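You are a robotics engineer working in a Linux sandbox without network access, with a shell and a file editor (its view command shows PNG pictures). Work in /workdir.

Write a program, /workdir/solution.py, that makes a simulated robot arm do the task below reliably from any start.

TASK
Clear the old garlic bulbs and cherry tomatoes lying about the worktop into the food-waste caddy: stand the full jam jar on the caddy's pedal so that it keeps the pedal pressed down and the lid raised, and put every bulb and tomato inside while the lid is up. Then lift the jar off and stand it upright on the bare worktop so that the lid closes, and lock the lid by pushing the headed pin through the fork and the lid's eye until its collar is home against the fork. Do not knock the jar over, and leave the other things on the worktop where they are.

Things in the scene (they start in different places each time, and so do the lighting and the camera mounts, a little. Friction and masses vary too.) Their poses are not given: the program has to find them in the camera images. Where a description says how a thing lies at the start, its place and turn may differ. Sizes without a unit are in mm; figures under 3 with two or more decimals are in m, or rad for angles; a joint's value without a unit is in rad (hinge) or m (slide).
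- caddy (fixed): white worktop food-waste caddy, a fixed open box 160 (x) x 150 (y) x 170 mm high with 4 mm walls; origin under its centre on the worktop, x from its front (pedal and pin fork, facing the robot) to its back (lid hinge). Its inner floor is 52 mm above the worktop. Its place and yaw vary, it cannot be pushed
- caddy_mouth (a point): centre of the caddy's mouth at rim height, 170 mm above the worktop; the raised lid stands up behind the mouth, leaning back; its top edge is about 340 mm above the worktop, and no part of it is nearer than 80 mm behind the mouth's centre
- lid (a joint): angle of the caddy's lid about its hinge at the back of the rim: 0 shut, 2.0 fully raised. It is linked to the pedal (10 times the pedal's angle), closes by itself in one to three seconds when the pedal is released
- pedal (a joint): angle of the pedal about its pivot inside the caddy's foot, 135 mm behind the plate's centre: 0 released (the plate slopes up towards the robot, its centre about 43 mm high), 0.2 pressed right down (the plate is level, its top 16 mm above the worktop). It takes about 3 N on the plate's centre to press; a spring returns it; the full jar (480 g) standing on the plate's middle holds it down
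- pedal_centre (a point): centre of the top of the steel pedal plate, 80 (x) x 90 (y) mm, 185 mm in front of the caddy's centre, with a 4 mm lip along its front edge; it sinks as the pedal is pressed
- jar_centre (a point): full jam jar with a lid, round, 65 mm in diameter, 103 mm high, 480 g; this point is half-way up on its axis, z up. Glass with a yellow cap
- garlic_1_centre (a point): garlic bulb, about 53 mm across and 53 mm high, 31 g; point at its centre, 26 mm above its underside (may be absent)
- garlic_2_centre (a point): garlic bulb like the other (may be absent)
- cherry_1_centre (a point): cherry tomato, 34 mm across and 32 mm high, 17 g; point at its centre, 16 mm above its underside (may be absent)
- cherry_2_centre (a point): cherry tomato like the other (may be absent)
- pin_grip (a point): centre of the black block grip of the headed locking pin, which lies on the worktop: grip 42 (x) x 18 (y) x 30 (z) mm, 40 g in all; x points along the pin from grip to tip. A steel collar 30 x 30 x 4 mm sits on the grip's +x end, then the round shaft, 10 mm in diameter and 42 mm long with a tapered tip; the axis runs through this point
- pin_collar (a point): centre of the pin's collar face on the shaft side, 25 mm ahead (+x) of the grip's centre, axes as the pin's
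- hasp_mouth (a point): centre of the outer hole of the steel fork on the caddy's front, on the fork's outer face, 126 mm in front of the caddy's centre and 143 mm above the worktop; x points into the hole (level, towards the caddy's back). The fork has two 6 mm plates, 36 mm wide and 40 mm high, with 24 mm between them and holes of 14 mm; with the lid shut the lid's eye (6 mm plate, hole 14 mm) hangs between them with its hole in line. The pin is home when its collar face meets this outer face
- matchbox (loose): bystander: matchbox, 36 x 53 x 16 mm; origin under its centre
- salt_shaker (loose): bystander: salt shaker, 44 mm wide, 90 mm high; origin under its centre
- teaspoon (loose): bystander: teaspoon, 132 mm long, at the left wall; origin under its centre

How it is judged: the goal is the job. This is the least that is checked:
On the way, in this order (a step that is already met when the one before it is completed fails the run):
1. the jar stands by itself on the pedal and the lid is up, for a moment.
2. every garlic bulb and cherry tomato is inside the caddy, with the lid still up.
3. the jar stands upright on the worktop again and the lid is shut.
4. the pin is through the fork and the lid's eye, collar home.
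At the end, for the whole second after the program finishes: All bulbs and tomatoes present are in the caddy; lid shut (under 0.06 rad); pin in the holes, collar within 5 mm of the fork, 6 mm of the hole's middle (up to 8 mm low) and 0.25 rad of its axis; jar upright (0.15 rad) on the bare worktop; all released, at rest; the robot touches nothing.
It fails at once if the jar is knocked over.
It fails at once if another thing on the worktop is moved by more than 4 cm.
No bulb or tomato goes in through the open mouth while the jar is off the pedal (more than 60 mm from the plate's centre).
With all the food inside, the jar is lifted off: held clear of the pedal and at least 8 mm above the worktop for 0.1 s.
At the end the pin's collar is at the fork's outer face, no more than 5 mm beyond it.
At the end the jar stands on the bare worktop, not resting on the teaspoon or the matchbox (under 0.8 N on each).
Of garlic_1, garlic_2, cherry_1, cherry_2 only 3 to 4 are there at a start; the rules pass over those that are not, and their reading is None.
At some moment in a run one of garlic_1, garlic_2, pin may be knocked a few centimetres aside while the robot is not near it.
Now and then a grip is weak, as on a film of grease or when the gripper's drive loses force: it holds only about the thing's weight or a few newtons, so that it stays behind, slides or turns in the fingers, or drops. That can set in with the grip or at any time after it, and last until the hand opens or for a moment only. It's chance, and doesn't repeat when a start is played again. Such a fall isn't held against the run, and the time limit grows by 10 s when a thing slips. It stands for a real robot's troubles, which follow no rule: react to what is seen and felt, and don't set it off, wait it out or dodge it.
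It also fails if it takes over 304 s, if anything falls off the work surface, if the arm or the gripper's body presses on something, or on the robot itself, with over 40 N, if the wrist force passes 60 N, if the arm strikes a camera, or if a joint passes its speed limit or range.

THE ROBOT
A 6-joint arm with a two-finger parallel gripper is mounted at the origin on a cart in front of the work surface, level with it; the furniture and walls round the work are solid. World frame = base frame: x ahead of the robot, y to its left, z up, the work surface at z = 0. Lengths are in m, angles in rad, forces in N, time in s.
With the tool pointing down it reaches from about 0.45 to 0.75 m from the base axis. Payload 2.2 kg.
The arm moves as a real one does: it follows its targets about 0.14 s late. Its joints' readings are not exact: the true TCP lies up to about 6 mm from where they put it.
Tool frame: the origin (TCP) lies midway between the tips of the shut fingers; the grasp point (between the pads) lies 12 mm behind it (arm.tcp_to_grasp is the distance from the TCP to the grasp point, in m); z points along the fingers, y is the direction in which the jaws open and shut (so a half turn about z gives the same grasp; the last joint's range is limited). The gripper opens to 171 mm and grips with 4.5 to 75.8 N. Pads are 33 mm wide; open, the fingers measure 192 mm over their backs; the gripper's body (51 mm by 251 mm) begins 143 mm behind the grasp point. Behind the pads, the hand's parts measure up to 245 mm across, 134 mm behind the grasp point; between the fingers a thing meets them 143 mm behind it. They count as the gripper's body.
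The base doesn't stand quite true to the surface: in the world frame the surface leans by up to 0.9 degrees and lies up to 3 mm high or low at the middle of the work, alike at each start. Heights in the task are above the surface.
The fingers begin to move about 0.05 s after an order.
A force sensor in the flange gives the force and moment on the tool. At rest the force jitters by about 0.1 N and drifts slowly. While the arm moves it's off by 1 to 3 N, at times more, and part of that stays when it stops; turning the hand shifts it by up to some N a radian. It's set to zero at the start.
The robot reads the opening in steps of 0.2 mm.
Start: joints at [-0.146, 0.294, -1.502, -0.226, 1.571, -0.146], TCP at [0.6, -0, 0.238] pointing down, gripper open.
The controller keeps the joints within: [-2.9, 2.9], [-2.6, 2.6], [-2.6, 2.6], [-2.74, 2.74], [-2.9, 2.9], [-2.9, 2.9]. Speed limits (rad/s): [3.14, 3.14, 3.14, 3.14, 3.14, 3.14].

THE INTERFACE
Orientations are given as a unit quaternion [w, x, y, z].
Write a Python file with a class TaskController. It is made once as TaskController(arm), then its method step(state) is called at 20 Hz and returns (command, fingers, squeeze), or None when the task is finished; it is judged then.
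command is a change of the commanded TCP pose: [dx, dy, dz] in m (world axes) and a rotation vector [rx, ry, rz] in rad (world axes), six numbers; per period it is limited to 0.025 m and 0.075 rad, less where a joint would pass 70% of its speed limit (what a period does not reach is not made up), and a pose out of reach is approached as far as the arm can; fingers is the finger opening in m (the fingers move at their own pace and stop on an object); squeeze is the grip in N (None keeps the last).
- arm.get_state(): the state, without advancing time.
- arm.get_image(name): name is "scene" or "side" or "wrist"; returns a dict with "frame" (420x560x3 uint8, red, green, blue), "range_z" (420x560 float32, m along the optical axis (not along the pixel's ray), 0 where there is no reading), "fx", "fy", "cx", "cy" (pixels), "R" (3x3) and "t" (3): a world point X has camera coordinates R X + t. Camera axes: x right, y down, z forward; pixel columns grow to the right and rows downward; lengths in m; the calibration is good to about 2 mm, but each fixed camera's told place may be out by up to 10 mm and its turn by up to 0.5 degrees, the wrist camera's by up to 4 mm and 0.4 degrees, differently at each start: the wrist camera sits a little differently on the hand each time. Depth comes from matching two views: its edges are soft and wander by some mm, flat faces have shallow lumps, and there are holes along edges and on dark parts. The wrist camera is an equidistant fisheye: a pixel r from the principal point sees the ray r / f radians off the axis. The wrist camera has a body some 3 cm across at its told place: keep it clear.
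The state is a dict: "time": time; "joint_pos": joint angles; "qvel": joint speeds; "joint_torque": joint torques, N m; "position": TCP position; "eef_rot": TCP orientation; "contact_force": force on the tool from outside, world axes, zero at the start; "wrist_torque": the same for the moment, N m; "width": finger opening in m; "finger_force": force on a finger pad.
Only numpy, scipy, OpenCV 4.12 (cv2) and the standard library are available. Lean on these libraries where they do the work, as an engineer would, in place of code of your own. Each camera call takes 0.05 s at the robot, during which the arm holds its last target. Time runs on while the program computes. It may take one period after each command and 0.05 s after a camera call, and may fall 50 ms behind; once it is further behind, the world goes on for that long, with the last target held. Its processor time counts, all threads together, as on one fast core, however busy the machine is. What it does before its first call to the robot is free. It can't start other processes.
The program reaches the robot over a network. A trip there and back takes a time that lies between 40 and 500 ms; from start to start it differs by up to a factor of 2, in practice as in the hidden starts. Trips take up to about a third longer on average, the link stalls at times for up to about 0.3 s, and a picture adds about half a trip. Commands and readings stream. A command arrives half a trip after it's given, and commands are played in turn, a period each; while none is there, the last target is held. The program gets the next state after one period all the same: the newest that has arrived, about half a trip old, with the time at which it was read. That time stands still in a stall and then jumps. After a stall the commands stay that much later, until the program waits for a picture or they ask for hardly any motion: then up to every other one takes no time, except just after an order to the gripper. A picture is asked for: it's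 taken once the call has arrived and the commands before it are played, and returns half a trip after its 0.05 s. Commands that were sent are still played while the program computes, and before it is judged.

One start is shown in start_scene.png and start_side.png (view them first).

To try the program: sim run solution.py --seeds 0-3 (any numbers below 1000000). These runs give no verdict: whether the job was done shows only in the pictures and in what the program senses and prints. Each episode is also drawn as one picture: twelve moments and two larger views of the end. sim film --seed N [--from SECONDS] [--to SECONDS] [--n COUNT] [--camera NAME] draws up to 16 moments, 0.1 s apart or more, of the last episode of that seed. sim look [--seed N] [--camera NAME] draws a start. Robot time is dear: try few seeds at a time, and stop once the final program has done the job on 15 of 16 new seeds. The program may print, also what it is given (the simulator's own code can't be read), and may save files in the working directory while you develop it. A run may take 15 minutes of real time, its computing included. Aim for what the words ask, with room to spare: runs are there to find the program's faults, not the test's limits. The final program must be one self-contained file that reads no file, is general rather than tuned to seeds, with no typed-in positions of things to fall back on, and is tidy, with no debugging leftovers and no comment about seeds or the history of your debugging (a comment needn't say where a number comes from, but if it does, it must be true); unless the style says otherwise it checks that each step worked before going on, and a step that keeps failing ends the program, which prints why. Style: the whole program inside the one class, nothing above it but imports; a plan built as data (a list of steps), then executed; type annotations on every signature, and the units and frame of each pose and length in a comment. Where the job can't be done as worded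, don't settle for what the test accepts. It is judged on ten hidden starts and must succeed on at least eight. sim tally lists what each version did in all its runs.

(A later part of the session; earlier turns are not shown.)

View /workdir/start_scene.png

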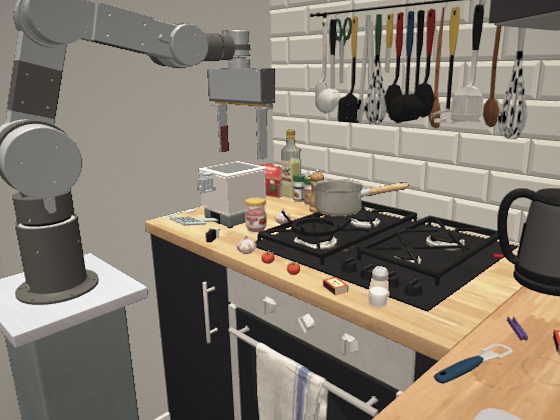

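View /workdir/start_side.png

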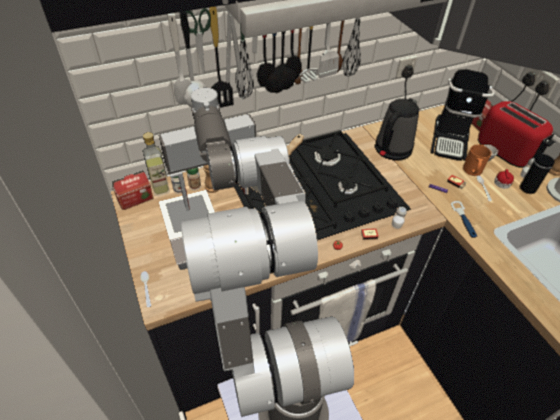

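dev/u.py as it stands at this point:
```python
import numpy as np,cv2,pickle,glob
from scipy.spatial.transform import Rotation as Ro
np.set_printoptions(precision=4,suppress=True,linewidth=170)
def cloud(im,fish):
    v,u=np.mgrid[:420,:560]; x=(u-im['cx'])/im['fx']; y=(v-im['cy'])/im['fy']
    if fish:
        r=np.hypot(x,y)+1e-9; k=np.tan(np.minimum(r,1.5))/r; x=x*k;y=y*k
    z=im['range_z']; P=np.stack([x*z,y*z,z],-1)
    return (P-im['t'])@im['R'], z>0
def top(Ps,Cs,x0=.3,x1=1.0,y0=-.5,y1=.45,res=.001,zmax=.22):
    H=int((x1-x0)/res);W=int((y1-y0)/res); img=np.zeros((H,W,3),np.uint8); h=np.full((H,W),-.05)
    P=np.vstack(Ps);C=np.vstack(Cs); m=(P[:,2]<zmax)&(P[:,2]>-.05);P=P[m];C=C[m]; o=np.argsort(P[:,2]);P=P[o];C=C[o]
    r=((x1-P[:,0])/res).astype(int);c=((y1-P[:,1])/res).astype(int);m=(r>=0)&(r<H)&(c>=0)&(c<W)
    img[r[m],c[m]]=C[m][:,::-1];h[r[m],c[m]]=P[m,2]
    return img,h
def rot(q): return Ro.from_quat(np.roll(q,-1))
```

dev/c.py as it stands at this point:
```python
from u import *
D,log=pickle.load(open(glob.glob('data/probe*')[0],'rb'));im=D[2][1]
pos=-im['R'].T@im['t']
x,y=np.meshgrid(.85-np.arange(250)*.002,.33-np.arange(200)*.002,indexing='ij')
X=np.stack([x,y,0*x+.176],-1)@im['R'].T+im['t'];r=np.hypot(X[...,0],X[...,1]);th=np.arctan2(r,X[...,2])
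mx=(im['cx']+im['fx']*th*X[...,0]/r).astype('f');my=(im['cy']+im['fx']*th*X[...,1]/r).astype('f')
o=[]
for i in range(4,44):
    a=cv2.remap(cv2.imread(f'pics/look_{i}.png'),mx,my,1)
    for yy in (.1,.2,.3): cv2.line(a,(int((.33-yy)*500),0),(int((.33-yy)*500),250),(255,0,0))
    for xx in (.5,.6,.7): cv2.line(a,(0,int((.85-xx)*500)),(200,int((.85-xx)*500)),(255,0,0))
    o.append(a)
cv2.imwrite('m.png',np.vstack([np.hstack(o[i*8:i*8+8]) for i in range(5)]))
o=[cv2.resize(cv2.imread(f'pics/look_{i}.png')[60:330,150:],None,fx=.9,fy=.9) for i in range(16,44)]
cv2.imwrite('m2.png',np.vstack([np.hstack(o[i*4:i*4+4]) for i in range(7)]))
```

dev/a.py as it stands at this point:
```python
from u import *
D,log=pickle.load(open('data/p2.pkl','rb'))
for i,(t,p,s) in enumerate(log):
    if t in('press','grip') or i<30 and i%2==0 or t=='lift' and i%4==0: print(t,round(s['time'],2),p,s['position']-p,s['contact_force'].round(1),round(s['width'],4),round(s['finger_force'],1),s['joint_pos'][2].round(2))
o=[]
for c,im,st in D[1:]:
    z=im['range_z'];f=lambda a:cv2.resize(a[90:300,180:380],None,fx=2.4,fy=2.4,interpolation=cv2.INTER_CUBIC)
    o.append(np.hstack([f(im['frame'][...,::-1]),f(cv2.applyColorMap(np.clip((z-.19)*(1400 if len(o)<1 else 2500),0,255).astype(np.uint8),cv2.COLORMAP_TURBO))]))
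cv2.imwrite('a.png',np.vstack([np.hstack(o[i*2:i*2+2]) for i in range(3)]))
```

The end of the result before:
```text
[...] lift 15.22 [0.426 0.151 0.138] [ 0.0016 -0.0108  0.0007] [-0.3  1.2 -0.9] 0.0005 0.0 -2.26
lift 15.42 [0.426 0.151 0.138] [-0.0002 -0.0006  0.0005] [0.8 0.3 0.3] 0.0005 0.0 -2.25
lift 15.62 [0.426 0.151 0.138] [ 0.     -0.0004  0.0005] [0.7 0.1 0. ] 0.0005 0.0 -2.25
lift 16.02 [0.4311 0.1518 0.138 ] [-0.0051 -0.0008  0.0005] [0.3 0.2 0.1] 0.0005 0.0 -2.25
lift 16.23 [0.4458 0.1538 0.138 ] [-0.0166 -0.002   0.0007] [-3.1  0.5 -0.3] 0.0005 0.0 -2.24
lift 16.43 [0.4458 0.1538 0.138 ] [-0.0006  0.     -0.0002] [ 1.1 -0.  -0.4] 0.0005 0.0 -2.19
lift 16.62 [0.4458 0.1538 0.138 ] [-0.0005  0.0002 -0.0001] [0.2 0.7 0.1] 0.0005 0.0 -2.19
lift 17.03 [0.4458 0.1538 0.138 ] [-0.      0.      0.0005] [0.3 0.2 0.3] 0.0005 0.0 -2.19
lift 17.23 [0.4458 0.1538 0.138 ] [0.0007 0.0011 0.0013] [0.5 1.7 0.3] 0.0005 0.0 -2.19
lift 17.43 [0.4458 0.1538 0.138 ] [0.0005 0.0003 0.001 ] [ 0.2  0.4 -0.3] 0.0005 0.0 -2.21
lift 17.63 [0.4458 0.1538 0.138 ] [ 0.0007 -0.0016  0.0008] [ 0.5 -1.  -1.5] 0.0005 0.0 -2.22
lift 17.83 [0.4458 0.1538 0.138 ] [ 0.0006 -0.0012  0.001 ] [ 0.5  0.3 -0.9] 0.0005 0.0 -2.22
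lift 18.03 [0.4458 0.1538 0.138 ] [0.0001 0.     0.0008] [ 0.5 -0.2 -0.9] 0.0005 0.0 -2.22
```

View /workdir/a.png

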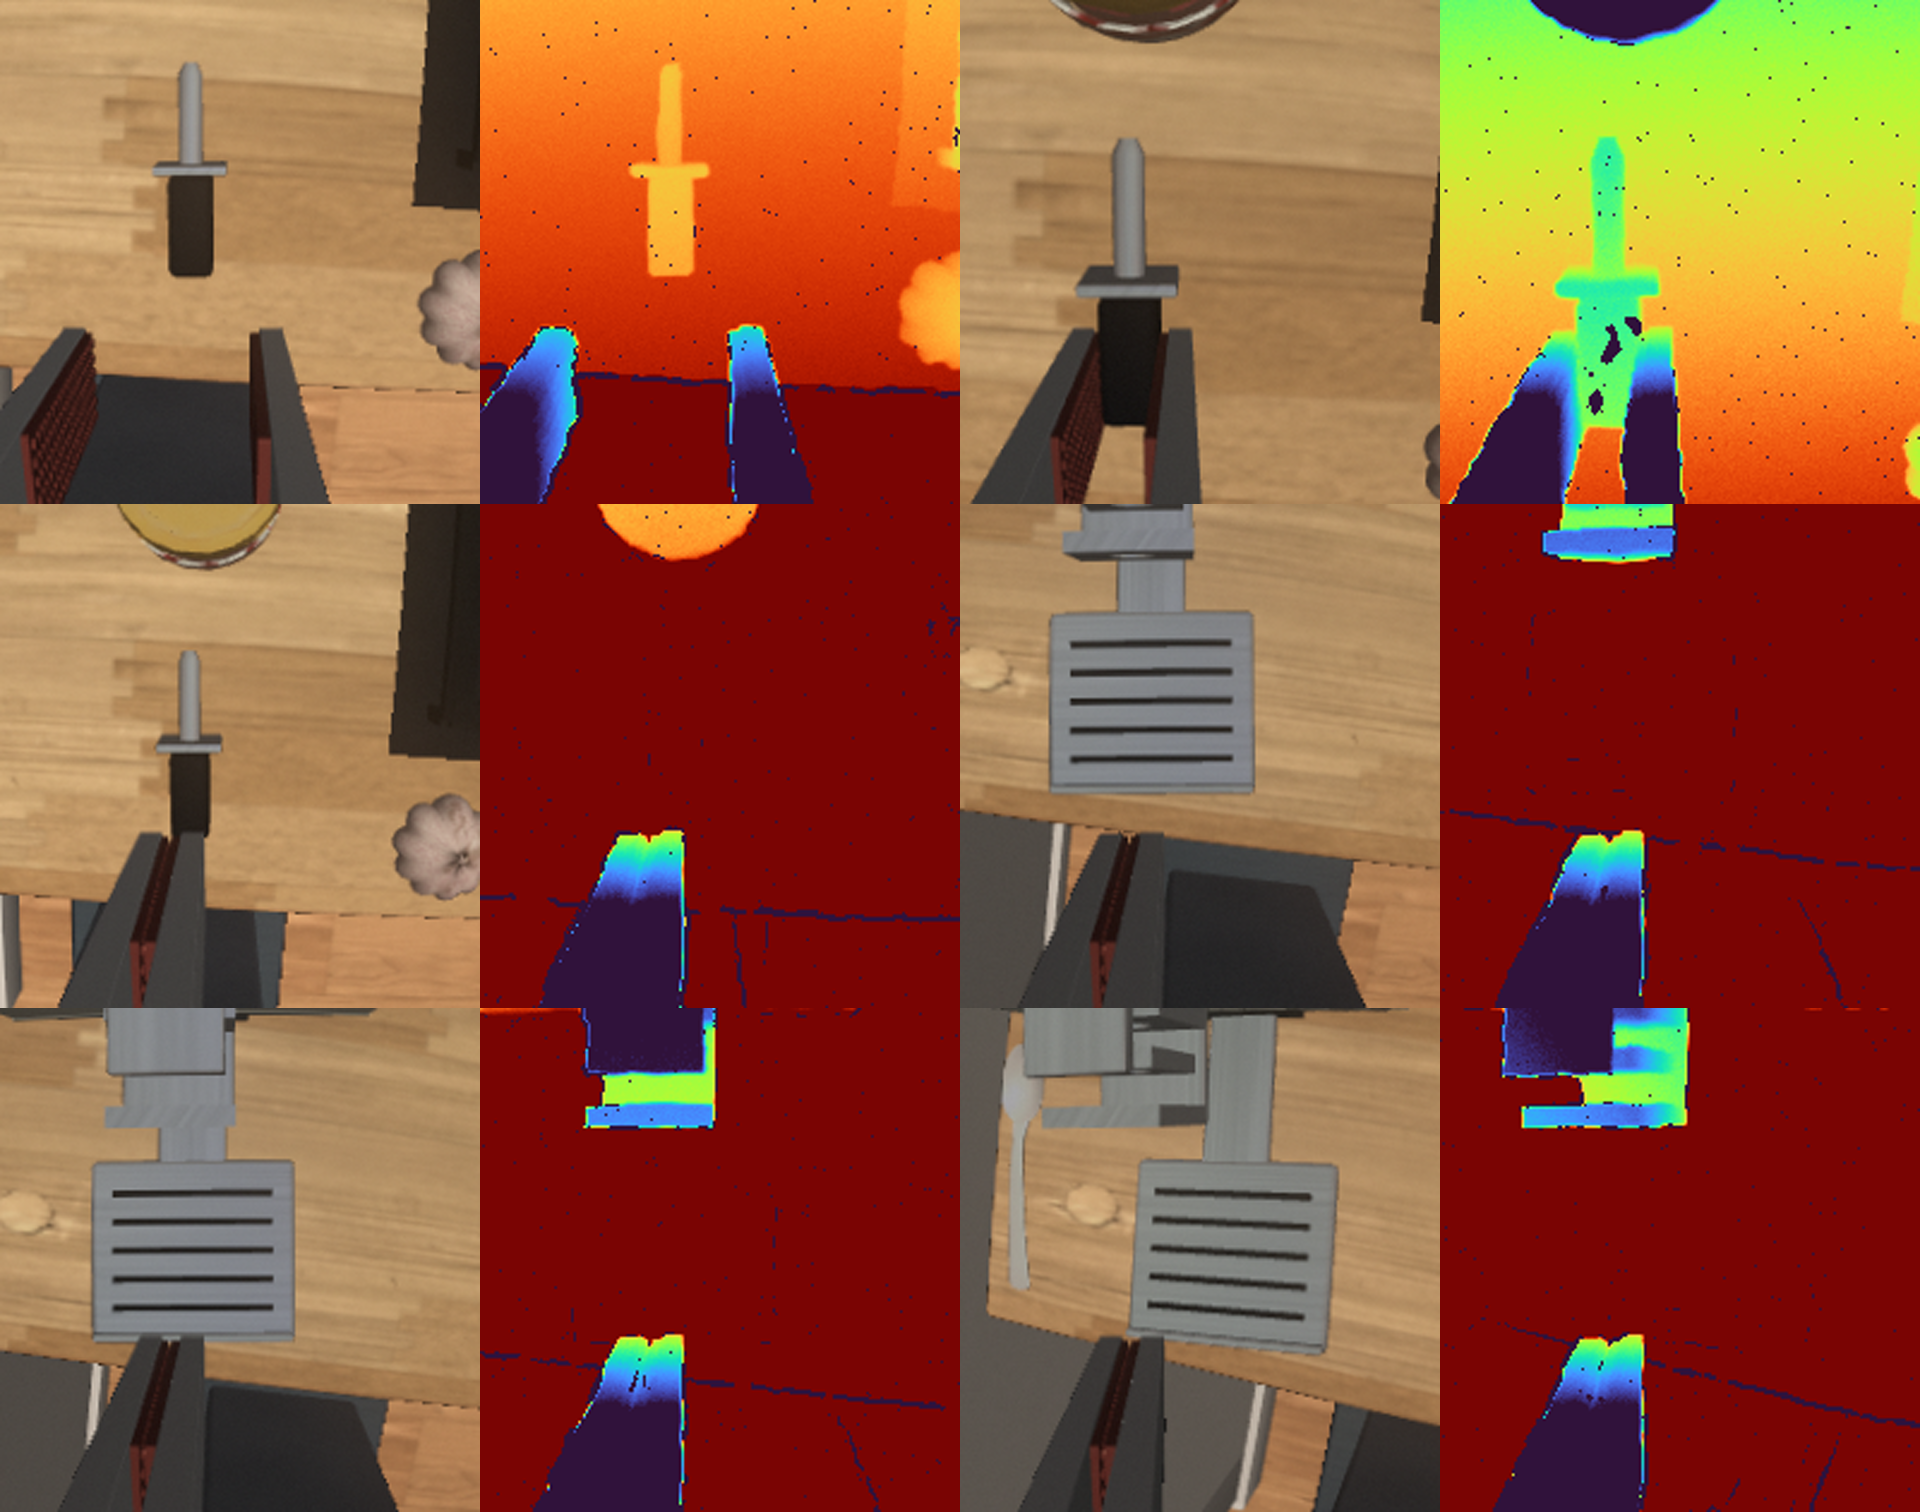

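```bash
cd /workdir; cat > dev/a.py <<'E'
from u import *
D,_=pickle.load(open(glob.glob('data/probe*')[0],'rb'));D2,_=pickle.load(open('data/p2.pkl','rb'))
def edge(im):
    z=im['range_z'];k=np.ones((5,5),np.uint8);lo=cv2.erode(np.where(z>0,z,9).astype('f'),k);hi=cv2.dilate(z,k)
    return (z>0)&~((z-lo>.005)&(hi-z>.005))
def plane(P,m):
    Q=P[m&(abs(P[...,2])<.015)&(P[...,0]>.41)&(P[...,1]>-.12)&(P[...,1]<.3)];A=np.c_[Q[:,:2],np.ones(len(Q))];k=np.ones(len(Q),bool)
    for t in(.005,.003,.002,.002):
        c=np.linalg.lstsq(A[k],Q[k,2],rcond=None)[0];k=abs(A@c-Q[:,2])<t
    return c,(A@c-Q[:,2])[k].std()
allp=[];allc=[]
for c,im,st in D[2:7]+D2:
    P,m=cloud(im,1);m=edge(im);c,s=plane(P,m);h=P[...,2]-P[...,:2]@c[:2]-c[2]
    print(st['position'],c,round(s,5),'z at touch',round(c@[.44,.04,1],4),end=' ')
    k=m&(h>.165)&(h<.19)&(P[...,1]<.3)&(P[...,0]>.58)&(P[...,1]>.05)
    if k.sum()>500: print('lid',np.percentile(h[k],[5,50,95]),cv2.minAreaRect(P[k][:,:2].astype('f')*1000),end='')
    print()
    T=(P-st['position'])@rot(st['eef_rot']).as_matrix();w=st['width']
    if w>.04:
      for sg in(-1,1):
        f=m&(abs(T[...,0])<.03)&(abs(T[...,1]*sg-w/2-.004)<.015)&(T[...,2]<.015)&(T[...,2]>-.13)
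        pad=f&(abs(T[...,0]+.003)<.008)&(T[...,2]>-.07)&(T[...,2]<-.015)
        if pad.sum()>20: print('    ',sg,np.median(T[pad][:,1])-sg*w/2,np.percentile(T[f][:,0],[1,99]),np.percentile(T[f][:,2],[98,99.5,100]),np.median(T[m&(abs(T[...,1])<.06)&(T[...,2]<-.175)][:,0]))
    P[...,2]=h;allp.append(P[m]);allc.append(im['frame'][m])
P=np.vstack(allp);C=np.vstack(allc);a=.14;R=Ro.from_euler('z',a).as_matrix();P=(P-[.65,.184,0])@R
k=(abs(P[:,1])<.09)&(abs(P[:,0]+.07)<.18)&(P[:,2]<.2)&(P[:,2]>.004);P=P[k];C=C[k]
img=np.full((1500,1440,3),255,np.uint8);o=np.argsort(-P[:,1]);o=o[abs(P[o,1])<.03]
img[(800-P[o,2]*4000).astype(int).clip(0,799),((P[o,0]+.25)*4000).astype(int)]=C[o][:,::-1]//2
o=np.argsort(P[:,2]);img[(1150-P[o,1]*4000).astype(int).clip(800,1499),((P[o,0]+.25)*4000).astype(int)]=cv2.applyColorMap((P[o,2]*4000%256).astype(np.uint8)[:,None],cv2.COLORMAP_TURBO)[:,0]
for x in range(0,1440,200):cv2.line(img,(x,0),(x,1500),(255,200,200))
for y in [0,200,400,600,800,950,1150,1350]:cv2.line(img,(0,y),(1440,y),(255,200,200))
cv2.imwrite('a.png',img)
E
python3 dev/a.py
```

View /workdir/a.png

```text
[0.5976 0.0004 0.2326] [-0.0003  0.0111 -0.0002] 0.00083 z at touch 0.0001 lid [0.1779 0.1802 0.1817] ((651.0004272460938, 185.26382446289062), (165.0369415283203, 157.61282348632812), 8.316391944885254)
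     -1 -0.0034690930946089937 [-0.017   0.0132] [-0.0134 -0.0092  0.0025] 0.022498110337986987
     1 -0.0034921925725845265 [-0.0161  0.014 ] [-0.0249 -0.0138  0.0052] 0.022498110337986987
[ 0.5522 -0.0004  0.3054] [-0.0005  0.0113 -0.0005] 0.00088 z at touch -0.0002 lid [0.1779 0.1801 0.1817] ((650.6451416015625, 185.09007263183594), (164.01943969726562, 156.1188507080078), 8.395109176635742)
     -1 -0.003370921540050212 [-0.0171  0.0132] [-0.0128 -0.0086  0.0032] 0.02253015220411055
     1 -0.003516728849749795 [-0.0164  0.0139] [-0.0232 -0.0143 -0.0039] 0.02253015220411055
[0.5025 0.1693 0.3059] [-0.0009  0.0095 -0.001 ] 0.00088 z at touch -0.001 lid [0.1781 0.1802 0.1818] ((651.5494384765625, 185.51235961914062), (163.74586486816406, 156.25550842285156), 7.645179271697998)
     -1 -0.003370324913683262 [-0.017   0.0133] [-0.0136 -0.009  -0.0024] 0.022482348227592586
     1 -0.003487666182986418 [-0.0161  0.014 ] [-0.021  -0.0073  0.0092] 0.022482348227592586
[0.4526 0.1695 0.246 ] [-0.0007  0.0095 -0.0014] 0.00085 z at touch -0.0013 lid [0.1782 0.1802 0.1817] ((629.0458374023438, 182.5743408203125), (166.91514587402344, 98.04898834228516), 89.97714233398438)
     -1 -0.003435289510739903 [-0.0171  0.0134] [-0.0132 -0.0092 -0.0046] 0.02258093147743919
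     1 -0.0035916004101580884 [-0.0158  0.0142] [-0.0244 -0.0167  0.0021] 0.02258093147743919
[ 0.5025 -0.2003  0.2563] [ 0.0006  0.0128 -0.0002] 0.00086 z at touch 0.0006 lid [0.1685 0.1788 0.1811] ((659.7774658203125, 121.43455505371094), (161.43663024902344, 43.468292236328125), 2.9781346321105957)
     -1 -0.003568733591304496 [-0.0172  0.0134] [-0.0138 -0.0095  0.0076] 0.022544811704114365
     1 -0.003582726274296441 [-0.0159  0.0141] [-0.023  -0.0133 -0.0006] 0.022544811704114365
[0.44   0.04   0.2004] [-0.0005  0.0109 -0.0013] 0.00082 z at touch -0.001 lid [0.1779 0.1802 0.1817] ((629.51708984375, 182.28102111816406), (170.3612823486328, 98.94974517822266), 89.9018325805664)
[ 0.44   -0.0358  0.1005] [-0.0002  0.0116 -0.0009] 0.00075 z at touch -0.0006 lid [0.1684 0.1791 0.1814] ((598.8561401367188, 121.50975036621094), (37.6956672668457, 52.50326156616211), 0.007262126076966524)
     -1 -0.0032968151697420657 [-0.0161  0.0136] [-0.0248 -0.0163  0.003 ] 0.022479928542221143
[ 0.468  -0.036   0.0115] [-0.0004  0.0114 -0.0005] 0.00069 z at touch -0.0002 
[ 0.4678 -0.036   0.1403] [-0.0002  0.0114 -0.0009] 0.00077 z at touch -0.0005 lid [0.1761 0.18   0.1816] ((624.589599609375, 145.33251953125), (103.07624053955078, 86.82808685302734), 8.783241271972656)
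[0.426  0.1509 0.1385] [-0.0008  0.0093 -0.0013] 0.00077 z at touch -0.0013 lid [0.1778 0.1795 0.1814] ((593.6934204101562, 175.53765869140625), (27.916196823120117, 157.6559295654297), 0.2339293658733368)
[0.4457 0.1539 0.1385] [-0.001   0.0093 -0.0011] 0.00077 z at touch -0.0012 lid [0.1781 0.1801 0.1816] ((595.3826904296875, 176.72592163085938), (48.06240463256836, 157.27760314941406), 6.479626178741455)
[0.4457 0.154  0.1385] [ 0.001   0.0109 -0.0008] 0.0008 z at touch 0.0001 lid [0.178  0.18   0.1815] ((598.8153076171875, 176.64007568359375), (162.97230529785156, 43.16425704956055), 87.69039916992188)
```

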